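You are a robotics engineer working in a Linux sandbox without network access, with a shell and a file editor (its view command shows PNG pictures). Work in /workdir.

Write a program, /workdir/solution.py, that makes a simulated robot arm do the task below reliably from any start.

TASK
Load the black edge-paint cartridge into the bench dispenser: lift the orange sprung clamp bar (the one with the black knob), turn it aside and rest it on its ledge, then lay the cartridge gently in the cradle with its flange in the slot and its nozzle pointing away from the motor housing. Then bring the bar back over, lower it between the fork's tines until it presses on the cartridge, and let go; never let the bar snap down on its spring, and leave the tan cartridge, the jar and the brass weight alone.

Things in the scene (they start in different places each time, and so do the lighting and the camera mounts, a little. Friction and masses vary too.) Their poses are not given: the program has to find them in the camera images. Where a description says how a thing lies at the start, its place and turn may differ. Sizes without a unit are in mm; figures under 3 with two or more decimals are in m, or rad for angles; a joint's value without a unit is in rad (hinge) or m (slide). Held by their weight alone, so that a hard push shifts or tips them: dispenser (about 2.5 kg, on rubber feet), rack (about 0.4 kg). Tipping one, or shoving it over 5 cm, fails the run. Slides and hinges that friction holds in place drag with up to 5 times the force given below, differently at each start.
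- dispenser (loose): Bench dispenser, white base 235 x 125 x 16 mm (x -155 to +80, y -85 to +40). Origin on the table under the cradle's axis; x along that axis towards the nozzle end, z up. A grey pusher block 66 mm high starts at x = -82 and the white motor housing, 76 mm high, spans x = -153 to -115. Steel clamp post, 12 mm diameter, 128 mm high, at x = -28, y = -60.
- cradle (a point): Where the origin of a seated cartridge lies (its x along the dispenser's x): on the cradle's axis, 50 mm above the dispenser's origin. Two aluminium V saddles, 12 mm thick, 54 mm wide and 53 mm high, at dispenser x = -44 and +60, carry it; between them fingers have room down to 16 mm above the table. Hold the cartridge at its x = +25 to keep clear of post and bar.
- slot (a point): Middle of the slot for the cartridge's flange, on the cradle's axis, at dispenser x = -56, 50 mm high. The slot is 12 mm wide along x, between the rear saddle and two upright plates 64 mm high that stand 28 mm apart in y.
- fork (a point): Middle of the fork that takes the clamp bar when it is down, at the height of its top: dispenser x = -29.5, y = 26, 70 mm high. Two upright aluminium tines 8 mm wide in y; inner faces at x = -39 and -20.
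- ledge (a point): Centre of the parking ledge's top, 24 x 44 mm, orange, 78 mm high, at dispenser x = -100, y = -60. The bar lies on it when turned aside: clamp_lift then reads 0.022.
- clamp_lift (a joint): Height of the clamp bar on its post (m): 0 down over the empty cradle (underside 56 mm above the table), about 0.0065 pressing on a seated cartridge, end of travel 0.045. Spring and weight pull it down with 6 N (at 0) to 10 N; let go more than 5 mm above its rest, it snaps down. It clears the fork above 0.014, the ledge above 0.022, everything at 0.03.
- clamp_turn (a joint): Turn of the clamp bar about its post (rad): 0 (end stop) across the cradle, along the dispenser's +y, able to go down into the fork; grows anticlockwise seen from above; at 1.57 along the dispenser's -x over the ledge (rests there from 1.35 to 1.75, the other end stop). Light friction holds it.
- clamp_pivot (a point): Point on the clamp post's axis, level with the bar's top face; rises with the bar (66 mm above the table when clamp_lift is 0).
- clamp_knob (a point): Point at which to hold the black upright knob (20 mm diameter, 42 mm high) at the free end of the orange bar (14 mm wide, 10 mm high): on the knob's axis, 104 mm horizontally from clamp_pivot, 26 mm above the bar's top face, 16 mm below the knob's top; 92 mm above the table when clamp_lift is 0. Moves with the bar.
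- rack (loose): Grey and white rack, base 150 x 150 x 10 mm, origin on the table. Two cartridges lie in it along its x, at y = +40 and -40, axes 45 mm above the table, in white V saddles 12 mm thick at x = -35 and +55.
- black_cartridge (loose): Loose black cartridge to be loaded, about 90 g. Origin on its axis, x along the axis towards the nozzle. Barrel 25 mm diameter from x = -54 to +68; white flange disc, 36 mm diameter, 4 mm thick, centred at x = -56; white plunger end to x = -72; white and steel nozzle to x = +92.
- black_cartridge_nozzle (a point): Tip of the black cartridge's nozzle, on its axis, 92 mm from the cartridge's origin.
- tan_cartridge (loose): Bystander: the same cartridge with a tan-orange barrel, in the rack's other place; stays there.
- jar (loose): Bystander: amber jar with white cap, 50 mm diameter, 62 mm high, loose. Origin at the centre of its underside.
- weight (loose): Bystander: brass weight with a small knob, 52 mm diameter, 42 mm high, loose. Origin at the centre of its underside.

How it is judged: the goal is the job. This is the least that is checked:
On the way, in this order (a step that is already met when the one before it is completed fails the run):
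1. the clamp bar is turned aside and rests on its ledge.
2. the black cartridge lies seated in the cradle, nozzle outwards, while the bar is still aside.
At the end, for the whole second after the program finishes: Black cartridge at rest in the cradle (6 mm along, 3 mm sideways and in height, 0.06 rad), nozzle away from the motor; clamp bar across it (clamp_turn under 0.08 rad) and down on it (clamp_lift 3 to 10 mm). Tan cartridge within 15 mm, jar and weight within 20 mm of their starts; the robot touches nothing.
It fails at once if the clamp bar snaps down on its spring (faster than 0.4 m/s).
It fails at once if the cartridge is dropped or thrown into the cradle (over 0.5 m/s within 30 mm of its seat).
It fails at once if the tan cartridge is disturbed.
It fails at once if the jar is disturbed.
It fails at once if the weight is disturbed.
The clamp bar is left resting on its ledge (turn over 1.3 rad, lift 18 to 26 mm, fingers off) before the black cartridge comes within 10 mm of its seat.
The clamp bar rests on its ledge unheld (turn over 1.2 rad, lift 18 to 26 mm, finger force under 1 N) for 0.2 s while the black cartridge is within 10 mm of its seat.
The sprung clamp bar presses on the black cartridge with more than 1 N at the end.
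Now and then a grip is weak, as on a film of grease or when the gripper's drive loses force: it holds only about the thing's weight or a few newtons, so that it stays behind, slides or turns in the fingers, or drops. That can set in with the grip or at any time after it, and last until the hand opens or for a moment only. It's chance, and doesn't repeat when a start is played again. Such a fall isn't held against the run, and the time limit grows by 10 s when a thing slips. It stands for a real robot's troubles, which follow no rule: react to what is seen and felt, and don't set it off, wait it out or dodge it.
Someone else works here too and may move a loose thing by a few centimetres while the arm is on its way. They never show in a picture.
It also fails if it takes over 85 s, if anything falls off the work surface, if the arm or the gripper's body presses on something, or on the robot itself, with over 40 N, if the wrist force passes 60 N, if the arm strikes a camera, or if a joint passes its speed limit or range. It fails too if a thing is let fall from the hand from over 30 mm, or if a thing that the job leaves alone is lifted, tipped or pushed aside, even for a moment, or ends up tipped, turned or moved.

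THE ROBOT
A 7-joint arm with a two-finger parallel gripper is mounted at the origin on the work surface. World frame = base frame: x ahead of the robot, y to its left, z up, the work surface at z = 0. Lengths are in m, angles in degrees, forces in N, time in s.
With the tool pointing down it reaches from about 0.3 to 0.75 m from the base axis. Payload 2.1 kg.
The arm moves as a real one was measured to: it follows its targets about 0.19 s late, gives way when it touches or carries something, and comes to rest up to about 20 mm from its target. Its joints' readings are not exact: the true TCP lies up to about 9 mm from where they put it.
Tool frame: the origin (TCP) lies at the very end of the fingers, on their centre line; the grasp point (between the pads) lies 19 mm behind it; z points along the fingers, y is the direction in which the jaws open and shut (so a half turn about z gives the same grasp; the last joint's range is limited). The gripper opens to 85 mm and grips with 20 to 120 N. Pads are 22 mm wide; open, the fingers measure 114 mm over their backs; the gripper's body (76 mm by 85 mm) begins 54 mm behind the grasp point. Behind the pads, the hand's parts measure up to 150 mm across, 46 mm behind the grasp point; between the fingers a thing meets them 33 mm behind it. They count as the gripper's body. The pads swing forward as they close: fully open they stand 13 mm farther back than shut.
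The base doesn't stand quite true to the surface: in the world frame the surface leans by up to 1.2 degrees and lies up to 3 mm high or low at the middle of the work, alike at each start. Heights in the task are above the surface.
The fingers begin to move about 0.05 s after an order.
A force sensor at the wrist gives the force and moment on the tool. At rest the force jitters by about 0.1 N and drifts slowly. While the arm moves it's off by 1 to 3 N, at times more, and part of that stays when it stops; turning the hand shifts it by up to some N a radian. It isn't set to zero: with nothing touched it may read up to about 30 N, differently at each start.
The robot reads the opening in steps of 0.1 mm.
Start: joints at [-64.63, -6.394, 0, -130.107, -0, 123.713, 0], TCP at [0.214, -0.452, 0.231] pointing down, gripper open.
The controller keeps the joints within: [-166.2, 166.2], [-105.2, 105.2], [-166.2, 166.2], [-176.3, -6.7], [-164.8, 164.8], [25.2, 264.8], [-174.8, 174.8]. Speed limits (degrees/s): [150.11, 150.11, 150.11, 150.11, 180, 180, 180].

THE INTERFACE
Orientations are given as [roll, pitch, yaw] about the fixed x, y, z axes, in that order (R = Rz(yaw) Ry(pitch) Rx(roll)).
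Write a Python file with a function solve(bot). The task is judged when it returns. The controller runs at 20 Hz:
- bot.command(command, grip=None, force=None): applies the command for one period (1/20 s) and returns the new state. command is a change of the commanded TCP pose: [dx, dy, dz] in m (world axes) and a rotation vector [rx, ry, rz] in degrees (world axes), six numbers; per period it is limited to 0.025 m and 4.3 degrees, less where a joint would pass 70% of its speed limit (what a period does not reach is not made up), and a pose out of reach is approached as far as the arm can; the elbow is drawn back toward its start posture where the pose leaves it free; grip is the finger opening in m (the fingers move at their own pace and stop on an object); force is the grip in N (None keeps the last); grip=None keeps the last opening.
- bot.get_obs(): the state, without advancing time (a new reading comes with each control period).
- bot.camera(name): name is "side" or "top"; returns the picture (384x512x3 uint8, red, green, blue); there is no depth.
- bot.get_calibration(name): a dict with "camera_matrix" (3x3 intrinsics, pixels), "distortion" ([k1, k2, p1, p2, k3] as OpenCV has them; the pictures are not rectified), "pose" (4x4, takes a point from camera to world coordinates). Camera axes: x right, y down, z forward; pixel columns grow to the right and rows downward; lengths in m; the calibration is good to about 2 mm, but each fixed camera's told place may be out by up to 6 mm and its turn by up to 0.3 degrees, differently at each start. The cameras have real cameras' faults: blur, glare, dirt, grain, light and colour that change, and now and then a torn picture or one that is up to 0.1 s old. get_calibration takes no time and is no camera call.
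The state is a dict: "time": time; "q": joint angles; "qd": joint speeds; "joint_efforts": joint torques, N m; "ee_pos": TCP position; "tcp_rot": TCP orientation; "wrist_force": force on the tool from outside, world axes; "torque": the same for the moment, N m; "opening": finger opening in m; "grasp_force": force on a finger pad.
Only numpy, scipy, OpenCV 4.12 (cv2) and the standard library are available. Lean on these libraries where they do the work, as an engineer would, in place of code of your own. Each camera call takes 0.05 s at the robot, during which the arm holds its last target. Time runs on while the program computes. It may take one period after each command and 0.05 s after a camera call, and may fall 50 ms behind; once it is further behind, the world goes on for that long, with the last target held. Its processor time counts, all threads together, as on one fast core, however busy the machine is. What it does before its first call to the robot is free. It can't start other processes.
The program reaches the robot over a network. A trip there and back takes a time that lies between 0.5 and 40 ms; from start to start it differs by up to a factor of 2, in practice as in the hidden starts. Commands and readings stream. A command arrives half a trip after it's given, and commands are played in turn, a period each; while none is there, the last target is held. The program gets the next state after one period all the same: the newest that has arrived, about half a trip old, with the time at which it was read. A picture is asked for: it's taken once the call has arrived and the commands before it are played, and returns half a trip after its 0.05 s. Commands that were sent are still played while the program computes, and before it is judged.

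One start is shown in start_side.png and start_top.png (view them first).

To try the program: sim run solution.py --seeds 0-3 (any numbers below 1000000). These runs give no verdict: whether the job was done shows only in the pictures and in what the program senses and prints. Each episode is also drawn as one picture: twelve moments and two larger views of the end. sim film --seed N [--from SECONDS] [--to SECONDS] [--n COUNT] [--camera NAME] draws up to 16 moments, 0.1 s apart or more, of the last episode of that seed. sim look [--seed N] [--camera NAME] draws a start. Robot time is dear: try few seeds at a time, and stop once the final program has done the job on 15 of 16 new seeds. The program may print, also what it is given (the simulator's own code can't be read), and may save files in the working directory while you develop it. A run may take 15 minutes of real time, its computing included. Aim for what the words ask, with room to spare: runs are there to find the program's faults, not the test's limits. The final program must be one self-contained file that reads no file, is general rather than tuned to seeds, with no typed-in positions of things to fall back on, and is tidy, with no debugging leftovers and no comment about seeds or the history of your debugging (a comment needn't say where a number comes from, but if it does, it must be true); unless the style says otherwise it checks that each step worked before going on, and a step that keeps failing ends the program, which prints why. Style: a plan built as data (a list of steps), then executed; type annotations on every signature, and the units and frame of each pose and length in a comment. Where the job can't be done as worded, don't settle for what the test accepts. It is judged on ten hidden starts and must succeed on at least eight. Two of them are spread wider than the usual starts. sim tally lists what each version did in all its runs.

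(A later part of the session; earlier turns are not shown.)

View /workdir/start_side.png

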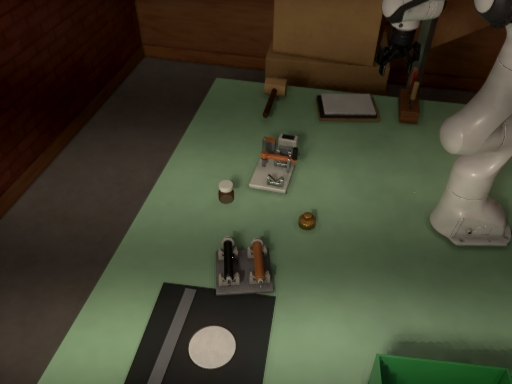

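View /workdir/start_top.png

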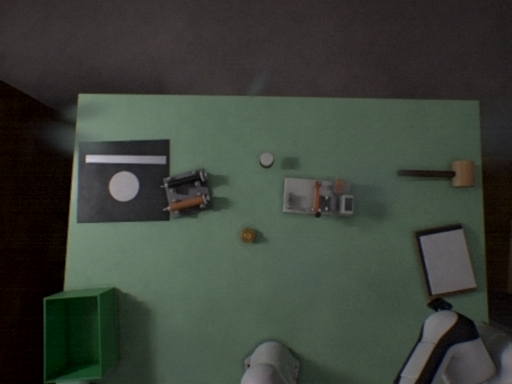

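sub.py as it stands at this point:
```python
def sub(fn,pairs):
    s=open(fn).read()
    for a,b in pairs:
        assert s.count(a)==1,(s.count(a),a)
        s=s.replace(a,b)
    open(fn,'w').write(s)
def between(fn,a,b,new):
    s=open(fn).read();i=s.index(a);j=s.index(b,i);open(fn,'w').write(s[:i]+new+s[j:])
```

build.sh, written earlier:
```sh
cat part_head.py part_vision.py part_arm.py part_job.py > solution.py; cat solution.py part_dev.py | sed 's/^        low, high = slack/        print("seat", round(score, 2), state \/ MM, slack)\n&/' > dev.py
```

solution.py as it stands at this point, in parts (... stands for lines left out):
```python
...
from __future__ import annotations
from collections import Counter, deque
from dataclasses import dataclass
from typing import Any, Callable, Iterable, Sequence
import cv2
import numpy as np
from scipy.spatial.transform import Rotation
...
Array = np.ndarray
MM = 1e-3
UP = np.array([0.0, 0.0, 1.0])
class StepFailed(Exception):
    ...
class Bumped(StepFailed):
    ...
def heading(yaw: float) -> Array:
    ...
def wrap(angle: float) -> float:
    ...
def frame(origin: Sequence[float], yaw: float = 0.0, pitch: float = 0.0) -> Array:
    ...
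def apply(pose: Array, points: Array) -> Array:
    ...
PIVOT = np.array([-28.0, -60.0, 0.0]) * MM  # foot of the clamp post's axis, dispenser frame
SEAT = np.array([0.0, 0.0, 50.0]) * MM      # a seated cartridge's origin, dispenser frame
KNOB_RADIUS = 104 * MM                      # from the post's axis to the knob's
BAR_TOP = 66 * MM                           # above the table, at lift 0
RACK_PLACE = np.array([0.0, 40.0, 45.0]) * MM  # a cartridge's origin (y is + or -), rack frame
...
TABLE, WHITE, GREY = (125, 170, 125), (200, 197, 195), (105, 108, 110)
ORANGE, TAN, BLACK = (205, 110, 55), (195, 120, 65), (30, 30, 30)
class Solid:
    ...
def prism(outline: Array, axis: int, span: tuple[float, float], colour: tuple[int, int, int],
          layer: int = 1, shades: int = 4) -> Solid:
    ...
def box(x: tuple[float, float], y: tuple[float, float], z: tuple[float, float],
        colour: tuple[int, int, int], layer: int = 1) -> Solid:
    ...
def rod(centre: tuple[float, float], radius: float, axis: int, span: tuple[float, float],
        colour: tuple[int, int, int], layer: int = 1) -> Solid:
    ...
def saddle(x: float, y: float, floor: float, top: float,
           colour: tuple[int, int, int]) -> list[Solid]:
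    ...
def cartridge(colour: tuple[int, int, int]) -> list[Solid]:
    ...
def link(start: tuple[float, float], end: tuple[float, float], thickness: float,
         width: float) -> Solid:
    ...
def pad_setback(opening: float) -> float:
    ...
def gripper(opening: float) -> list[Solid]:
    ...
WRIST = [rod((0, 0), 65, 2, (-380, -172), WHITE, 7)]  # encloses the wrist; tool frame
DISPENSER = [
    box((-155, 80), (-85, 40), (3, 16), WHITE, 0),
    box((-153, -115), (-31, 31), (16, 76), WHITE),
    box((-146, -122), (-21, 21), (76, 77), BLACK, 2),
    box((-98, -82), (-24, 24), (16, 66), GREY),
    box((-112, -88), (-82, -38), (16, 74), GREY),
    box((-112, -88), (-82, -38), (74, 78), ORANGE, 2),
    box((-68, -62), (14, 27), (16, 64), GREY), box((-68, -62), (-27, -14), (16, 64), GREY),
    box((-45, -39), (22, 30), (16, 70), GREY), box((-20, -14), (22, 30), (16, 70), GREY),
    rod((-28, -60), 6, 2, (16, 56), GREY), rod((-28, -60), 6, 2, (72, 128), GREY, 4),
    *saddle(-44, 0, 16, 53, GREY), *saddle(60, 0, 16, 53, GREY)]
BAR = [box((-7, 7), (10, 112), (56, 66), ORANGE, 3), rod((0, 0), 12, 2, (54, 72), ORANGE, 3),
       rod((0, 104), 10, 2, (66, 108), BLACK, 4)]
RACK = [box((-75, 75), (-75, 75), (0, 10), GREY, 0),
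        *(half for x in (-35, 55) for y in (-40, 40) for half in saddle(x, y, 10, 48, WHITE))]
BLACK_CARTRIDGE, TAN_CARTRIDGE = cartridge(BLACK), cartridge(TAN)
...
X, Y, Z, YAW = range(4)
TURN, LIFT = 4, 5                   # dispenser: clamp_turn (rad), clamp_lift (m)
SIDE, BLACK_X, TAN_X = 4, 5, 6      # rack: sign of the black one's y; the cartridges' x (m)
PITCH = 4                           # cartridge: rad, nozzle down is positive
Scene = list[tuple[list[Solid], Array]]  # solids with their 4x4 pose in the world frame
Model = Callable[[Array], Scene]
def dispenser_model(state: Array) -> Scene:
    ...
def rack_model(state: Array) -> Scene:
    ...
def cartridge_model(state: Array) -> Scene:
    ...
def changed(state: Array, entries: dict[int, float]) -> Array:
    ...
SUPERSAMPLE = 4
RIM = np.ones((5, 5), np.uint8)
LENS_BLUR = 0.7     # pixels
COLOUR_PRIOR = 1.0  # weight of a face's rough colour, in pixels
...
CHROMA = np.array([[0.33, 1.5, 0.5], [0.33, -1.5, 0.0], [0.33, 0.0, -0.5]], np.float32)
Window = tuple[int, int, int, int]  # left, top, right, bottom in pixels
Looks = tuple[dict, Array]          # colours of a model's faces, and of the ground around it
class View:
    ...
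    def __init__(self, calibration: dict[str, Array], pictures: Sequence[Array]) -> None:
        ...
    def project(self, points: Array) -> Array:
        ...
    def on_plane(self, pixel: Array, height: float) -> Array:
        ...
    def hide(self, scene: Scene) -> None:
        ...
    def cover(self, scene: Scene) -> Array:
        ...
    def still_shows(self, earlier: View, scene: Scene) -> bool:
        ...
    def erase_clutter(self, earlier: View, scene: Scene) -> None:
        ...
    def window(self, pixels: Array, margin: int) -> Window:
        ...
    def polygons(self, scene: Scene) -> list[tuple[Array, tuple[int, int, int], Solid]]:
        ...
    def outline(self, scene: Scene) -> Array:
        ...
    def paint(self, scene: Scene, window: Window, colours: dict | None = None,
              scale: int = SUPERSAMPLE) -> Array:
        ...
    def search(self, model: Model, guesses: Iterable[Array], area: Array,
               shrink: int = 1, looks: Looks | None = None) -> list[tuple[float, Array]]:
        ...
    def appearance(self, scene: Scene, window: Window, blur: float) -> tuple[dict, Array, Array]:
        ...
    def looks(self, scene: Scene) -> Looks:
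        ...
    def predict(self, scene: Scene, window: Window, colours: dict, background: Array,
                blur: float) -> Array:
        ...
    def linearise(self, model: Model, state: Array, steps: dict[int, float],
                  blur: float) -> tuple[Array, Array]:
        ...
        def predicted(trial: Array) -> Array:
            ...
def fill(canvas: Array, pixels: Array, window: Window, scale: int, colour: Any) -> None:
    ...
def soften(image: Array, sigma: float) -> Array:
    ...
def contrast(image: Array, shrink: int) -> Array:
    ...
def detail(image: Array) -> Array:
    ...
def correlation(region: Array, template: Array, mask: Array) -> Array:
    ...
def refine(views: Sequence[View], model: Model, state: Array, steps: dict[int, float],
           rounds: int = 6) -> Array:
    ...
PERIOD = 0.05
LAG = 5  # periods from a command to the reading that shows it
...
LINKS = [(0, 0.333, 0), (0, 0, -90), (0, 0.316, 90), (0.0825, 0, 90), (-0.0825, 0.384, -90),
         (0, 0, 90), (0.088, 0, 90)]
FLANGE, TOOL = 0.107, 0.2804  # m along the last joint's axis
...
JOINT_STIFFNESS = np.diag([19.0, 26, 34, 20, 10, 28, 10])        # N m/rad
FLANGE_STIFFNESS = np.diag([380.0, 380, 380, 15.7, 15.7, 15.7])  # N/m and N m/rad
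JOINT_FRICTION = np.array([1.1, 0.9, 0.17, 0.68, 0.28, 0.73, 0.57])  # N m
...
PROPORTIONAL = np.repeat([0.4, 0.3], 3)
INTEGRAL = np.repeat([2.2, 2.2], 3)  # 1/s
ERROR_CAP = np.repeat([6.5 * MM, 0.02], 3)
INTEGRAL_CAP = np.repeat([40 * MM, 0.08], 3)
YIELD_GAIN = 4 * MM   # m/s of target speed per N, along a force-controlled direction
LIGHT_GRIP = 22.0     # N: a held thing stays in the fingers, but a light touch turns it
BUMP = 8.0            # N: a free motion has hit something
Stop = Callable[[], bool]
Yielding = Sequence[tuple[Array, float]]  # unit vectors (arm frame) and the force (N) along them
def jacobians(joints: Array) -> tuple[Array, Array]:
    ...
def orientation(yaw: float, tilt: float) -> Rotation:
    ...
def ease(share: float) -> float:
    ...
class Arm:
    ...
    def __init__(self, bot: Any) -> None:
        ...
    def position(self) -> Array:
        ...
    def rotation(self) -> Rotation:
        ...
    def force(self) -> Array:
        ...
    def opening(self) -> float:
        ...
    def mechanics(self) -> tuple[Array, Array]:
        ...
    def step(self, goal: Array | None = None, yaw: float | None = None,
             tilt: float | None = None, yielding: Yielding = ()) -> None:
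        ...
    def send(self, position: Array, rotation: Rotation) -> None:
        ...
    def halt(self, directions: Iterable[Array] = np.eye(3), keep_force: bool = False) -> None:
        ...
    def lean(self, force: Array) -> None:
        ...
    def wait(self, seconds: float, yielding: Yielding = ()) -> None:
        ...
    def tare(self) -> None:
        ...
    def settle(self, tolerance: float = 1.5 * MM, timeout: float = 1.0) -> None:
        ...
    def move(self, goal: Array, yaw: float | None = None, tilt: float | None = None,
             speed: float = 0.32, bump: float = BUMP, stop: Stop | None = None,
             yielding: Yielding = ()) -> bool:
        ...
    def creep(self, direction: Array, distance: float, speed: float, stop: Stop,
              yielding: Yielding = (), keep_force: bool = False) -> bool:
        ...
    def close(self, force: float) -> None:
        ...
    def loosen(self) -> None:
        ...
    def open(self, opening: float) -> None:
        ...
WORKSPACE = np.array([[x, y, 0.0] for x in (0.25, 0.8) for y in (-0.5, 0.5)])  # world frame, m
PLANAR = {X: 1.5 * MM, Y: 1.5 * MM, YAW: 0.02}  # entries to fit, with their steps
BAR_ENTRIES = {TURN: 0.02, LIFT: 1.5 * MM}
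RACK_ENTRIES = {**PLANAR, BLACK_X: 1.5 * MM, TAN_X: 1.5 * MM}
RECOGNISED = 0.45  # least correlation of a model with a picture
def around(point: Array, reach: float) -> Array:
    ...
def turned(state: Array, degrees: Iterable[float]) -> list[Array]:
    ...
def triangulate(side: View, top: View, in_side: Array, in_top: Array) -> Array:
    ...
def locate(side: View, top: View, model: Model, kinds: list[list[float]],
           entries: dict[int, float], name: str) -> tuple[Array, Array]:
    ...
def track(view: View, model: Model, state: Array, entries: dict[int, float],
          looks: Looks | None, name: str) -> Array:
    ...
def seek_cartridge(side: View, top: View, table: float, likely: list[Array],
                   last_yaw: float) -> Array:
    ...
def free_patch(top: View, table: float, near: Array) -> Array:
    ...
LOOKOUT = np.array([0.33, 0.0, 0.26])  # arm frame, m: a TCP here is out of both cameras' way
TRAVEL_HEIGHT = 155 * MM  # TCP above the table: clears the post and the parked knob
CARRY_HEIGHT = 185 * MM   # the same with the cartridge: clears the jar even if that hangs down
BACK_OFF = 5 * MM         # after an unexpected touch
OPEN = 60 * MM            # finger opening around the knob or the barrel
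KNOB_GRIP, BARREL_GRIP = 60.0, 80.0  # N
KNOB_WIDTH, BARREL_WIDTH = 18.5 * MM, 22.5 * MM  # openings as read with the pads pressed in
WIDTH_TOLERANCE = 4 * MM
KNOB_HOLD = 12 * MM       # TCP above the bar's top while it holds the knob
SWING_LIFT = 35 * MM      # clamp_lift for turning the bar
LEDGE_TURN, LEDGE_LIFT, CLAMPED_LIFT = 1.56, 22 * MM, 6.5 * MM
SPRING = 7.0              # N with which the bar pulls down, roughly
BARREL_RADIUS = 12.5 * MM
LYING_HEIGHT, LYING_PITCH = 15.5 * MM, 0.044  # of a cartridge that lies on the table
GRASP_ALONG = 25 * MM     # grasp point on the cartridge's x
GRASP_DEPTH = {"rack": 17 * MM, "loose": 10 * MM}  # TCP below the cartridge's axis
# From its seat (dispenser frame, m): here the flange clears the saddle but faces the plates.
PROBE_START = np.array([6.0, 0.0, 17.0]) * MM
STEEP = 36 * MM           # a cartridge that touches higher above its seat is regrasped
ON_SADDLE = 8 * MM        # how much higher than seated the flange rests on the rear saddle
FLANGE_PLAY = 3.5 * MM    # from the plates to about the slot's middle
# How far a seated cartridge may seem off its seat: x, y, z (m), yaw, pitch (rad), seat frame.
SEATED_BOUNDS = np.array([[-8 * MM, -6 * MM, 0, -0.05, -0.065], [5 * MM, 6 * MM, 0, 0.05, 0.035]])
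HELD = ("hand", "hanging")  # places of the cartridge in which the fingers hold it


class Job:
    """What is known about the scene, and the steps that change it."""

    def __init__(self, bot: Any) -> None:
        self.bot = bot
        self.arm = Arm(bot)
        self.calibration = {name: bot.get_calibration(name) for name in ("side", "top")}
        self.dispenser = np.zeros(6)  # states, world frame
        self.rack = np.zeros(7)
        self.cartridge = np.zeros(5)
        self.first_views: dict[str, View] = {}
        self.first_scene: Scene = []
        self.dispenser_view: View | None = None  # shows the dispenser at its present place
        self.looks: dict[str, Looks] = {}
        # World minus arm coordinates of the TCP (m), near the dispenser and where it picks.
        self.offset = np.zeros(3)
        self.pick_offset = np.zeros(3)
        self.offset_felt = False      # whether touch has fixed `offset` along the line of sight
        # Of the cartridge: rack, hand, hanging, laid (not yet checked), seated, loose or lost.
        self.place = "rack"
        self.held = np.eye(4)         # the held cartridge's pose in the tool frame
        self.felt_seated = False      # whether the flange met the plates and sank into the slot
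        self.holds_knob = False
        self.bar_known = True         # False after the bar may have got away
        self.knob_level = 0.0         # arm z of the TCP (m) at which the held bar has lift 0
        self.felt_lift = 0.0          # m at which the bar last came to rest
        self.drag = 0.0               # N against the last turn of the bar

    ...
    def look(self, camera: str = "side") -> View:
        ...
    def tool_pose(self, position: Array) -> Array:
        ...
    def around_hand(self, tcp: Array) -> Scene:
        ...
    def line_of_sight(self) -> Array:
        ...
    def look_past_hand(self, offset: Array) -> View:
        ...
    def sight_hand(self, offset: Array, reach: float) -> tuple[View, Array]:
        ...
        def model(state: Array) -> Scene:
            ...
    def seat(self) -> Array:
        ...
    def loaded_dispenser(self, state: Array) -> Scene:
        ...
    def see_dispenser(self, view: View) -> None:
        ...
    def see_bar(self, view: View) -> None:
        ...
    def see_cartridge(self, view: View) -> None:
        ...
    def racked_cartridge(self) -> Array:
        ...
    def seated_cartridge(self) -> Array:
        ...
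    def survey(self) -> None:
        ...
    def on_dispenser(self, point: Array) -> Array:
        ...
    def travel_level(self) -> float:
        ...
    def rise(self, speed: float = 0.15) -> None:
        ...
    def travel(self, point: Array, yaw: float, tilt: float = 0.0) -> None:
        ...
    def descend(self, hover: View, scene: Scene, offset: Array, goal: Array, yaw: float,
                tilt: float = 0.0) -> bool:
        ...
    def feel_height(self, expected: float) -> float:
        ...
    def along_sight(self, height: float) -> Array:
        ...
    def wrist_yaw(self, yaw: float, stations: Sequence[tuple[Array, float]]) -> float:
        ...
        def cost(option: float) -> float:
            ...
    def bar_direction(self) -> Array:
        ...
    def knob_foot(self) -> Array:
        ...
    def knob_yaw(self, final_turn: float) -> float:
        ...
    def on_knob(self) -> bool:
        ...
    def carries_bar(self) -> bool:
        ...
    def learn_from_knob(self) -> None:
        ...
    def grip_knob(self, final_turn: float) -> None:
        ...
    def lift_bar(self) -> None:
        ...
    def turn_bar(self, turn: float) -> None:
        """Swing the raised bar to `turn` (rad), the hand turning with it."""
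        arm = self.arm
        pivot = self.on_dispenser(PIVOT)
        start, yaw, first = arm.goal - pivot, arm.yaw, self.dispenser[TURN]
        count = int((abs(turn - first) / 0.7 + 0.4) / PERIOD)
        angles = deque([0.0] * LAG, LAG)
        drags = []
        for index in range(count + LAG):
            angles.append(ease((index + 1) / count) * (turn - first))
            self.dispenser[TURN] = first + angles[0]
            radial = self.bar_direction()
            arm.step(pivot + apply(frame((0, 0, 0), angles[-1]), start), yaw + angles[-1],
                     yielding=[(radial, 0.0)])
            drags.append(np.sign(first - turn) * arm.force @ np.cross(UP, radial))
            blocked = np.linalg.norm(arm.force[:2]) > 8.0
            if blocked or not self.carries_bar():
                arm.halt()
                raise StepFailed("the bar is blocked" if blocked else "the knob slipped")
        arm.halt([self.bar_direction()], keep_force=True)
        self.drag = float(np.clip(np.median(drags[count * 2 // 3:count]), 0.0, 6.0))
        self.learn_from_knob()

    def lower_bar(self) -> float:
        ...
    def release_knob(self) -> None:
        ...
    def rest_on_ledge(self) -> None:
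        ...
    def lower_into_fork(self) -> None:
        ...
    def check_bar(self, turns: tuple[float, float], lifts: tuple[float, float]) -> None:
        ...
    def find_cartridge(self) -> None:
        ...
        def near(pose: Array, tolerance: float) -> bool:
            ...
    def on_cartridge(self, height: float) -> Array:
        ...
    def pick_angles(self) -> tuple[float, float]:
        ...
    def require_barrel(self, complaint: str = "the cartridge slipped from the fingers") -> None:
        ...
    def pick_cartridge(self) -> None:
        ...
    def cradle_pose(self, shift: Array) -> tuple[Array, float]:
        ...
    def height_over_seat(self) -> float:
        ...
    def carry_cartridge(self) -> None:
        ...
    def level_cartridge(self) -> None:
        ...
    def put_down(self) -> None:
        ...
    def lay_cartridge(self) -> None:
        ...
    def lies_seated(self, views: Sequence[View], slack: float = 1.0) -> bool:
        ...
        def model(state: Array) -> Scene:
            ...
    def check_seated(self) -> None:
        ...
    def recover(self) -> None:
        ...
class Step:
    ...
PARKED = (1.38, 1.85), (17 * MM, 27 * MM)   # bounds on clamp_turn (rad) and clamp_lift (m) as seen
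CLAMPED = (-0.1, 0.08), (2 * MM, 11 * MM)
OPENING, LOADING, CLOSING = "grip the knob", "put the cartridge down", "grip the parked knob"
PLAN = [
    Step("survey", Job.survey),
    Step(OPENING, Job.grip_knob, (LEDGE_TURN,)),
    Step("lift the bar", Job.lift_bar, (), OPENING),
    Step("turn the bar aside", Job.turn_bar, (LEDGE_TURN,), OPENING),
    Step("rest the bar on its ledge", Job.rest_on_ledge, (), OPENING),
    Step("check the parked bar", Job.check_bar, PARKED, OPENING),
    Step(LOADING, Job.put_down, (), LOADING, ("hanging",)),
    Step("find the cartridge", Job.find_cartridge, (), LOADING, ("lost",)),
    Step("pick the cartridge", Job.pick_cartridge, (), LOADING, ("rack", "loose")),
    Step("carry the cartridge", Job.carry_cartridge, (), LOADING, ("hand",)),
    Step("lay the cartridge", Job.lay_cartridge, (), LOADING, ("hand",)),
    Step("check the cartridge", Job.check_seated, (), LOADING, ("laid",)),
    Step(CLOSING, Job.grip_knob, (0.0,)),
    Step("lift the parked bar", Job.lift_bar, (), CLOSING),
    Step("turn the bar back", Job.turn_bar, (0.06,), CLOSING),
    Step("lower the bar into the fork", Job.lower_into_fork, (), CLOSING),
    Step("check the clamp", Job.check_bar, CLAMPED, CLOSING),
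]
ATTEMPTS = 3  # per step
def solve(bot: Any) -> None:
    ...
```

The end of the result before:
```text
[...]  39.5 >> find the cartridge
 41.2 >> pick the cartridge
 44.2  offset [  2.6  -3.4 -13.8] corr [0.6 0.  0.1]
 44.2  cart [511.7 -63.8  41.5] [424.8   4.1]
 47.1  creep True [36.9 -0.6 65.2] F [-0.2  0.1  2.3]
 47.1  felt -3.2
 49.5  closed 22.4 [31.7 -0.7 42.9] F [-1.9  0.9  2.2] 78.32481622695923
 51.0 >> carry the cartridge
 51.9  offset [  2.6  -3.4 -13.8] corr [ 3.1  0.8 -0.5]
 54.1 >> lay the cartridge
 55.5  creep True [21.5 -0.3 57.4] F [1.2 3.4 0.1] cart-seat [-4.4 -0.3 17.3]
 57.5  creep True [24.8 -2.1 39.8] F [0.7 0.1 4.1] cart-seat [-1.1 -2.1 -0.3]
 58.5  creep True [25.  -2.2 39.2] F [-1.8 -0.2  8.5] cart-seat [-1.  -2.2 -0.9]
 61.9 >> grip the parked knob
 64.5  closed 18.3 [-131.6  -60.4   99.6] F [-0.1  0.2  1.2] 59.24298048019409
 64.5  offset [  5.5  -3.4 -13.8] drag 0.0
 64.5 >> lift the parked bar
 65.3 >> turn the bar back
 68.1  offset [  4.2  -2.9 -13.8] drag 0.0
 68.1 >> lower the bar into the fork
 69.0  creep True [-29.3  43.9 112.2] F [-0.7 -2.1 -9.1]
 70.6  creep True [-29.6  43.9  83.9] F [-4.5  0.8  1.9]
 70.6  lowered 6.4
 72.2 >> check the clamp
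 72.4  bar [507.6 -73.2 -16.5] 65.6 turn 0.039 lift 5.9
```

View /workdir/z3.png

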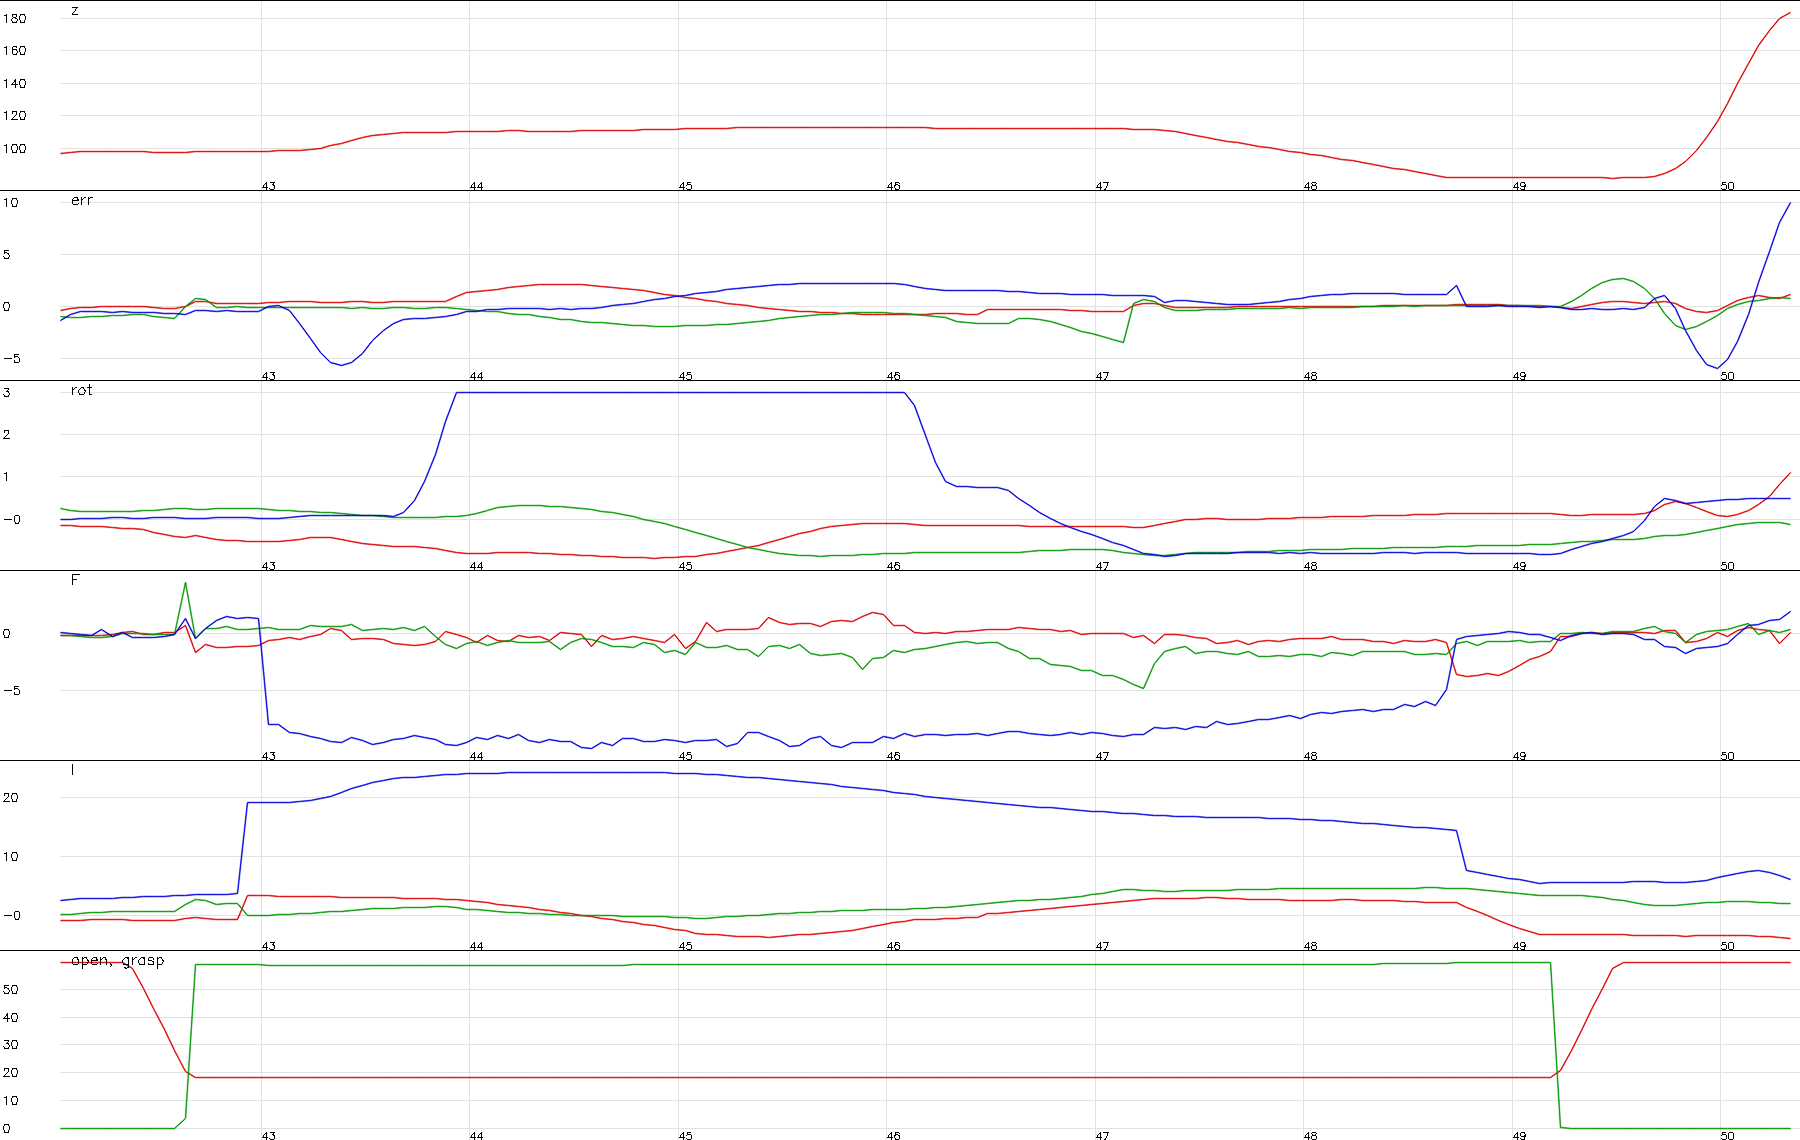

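```bash
cd /workdir; python3 - <<'E'
from sub import *
sub('part_job.py',[("0.05, 0.035]])","0.05, 0.025]])"),("count]), 0.0, 6.0))","count]), -3.0, 5.0))"),("# N against the last turn of the bar","# N read against the last turn of the bar")])
E
sh build.sh; sim run solution.py --seeds 200-203 | grep -v drawn; sim run solution.py --seeds 204-207| grep -v drawn
```

```text
seed 200: ran (51.22 s, 2.48 s of it while the program computed)
  peaks (forces smoothed over 0.04 s; joint_speed as a share of its limit): {'wrist_N': 10.23, 'joint_speed': 0.55}
  printed:
    Done at 49.7 s: the cartridge is seated and the bar is on it (seen at 0.01 rad, felt at 6.4 mm).
seed 201: ran (50.31 s, 2.55 s of it while the program computed)
  peaks (forces smoothed over 0.04 s; joint_speed as a share of its limit): {'wrist_N': 9.83, 'joint_speed': 0.45}
  printed:
    Done at 48.8 s: the cartridge is seated and the bar is on it (seen at 0.06 rad, felt at 5.6 mm).
seed 202: ran (52.13 s, 2.27 s of it while the program computed)
  peaks (forces smoothed over 0.04 s; joint_speed as a share of its limit): {'wrist_N': 9.86, 'joint_speed': 0.49}
  printed:
    Done at 50.6 s: the cartridge is seated and the bar is on it (seen at 0.02 rad, felt at 5.5 mm).
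seed 203: ran (51.78 s, 2.64 s of it while the program computed)
  peaks (forces smoothed over 0.04 s; joint_speed as a share of its limit): {'wrist_N': 9.84, 'joint_speed': 0.56}; upsets: ['dispenser was moved 23 mm at 3.5 s']
  printed:
    Done at 50.2 s: the cartridge is seated and the bar is on it (seen at 0.02 rad, felt at 6.4 mm).
4 run
seed 204: ran (49.8 s, 2.56 s of it while the program computed)
  peaks (forces smoothed over 0.04 s; joint_speed as a share of its limit): {'wrist_N': 9.88, 'joint_speed': 0.57}
  printed:
    Done at 48.2 s: the cartridge is seated and the bar is on it (seen at 0.04 rad, felt at 6.2 mm).
seed 205: ran (32.17 s, 2.31 s of it while the program computed)
  peaks (forces smoothed over 0.04 s; joint_speed as a share of its limit): {'wrist_N': 10.05, 'joint_speed': 0.54}; upsets: ['dispenser was moved 21 mm at 3.6 s']
  printed:
    30.1 s: 'carry the cartridge' failed: the hand is not to be seen
    30.5 s: 'carry the cartridge' failed: the hand is not to be seen
    30.9 s: 'carry the cartridge' failed: the hand is not to be seen
    Stopped: 'carry the cartridge' failed 3 times.
seed 206: ran (49.76 s, 2.53 s of it while the program computed)
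  peaks (forces smoothed over 0.04 s; joint_speed as a share of its limit): {'wrist_N': 10.51, 'joint_speed': 0.53}; upsets: ['dispenser was moved 22 mm at 3.2 s']
  printed:
    Done at 48.2 s: the cartridge is seated and the bar is on it (seen at 0.01 rad, felt at 6.0 mm).
seed 207: ran (51.58 s, 2.81 s of it while the program computed)
  peaks (forces smoothed over 0.04 s; joint_speed as a share of its limit): {'wrist_N': 9.91, 'joint_speed': 0.47}; upsets: ['dispenser was moved 16 mm at 3.3 s']
  printed:
    Done at 50.0 s: the cartridge is seated and the bar is on it (seen at 0.06 rad, felt at 5.6 mm).
4 run
```

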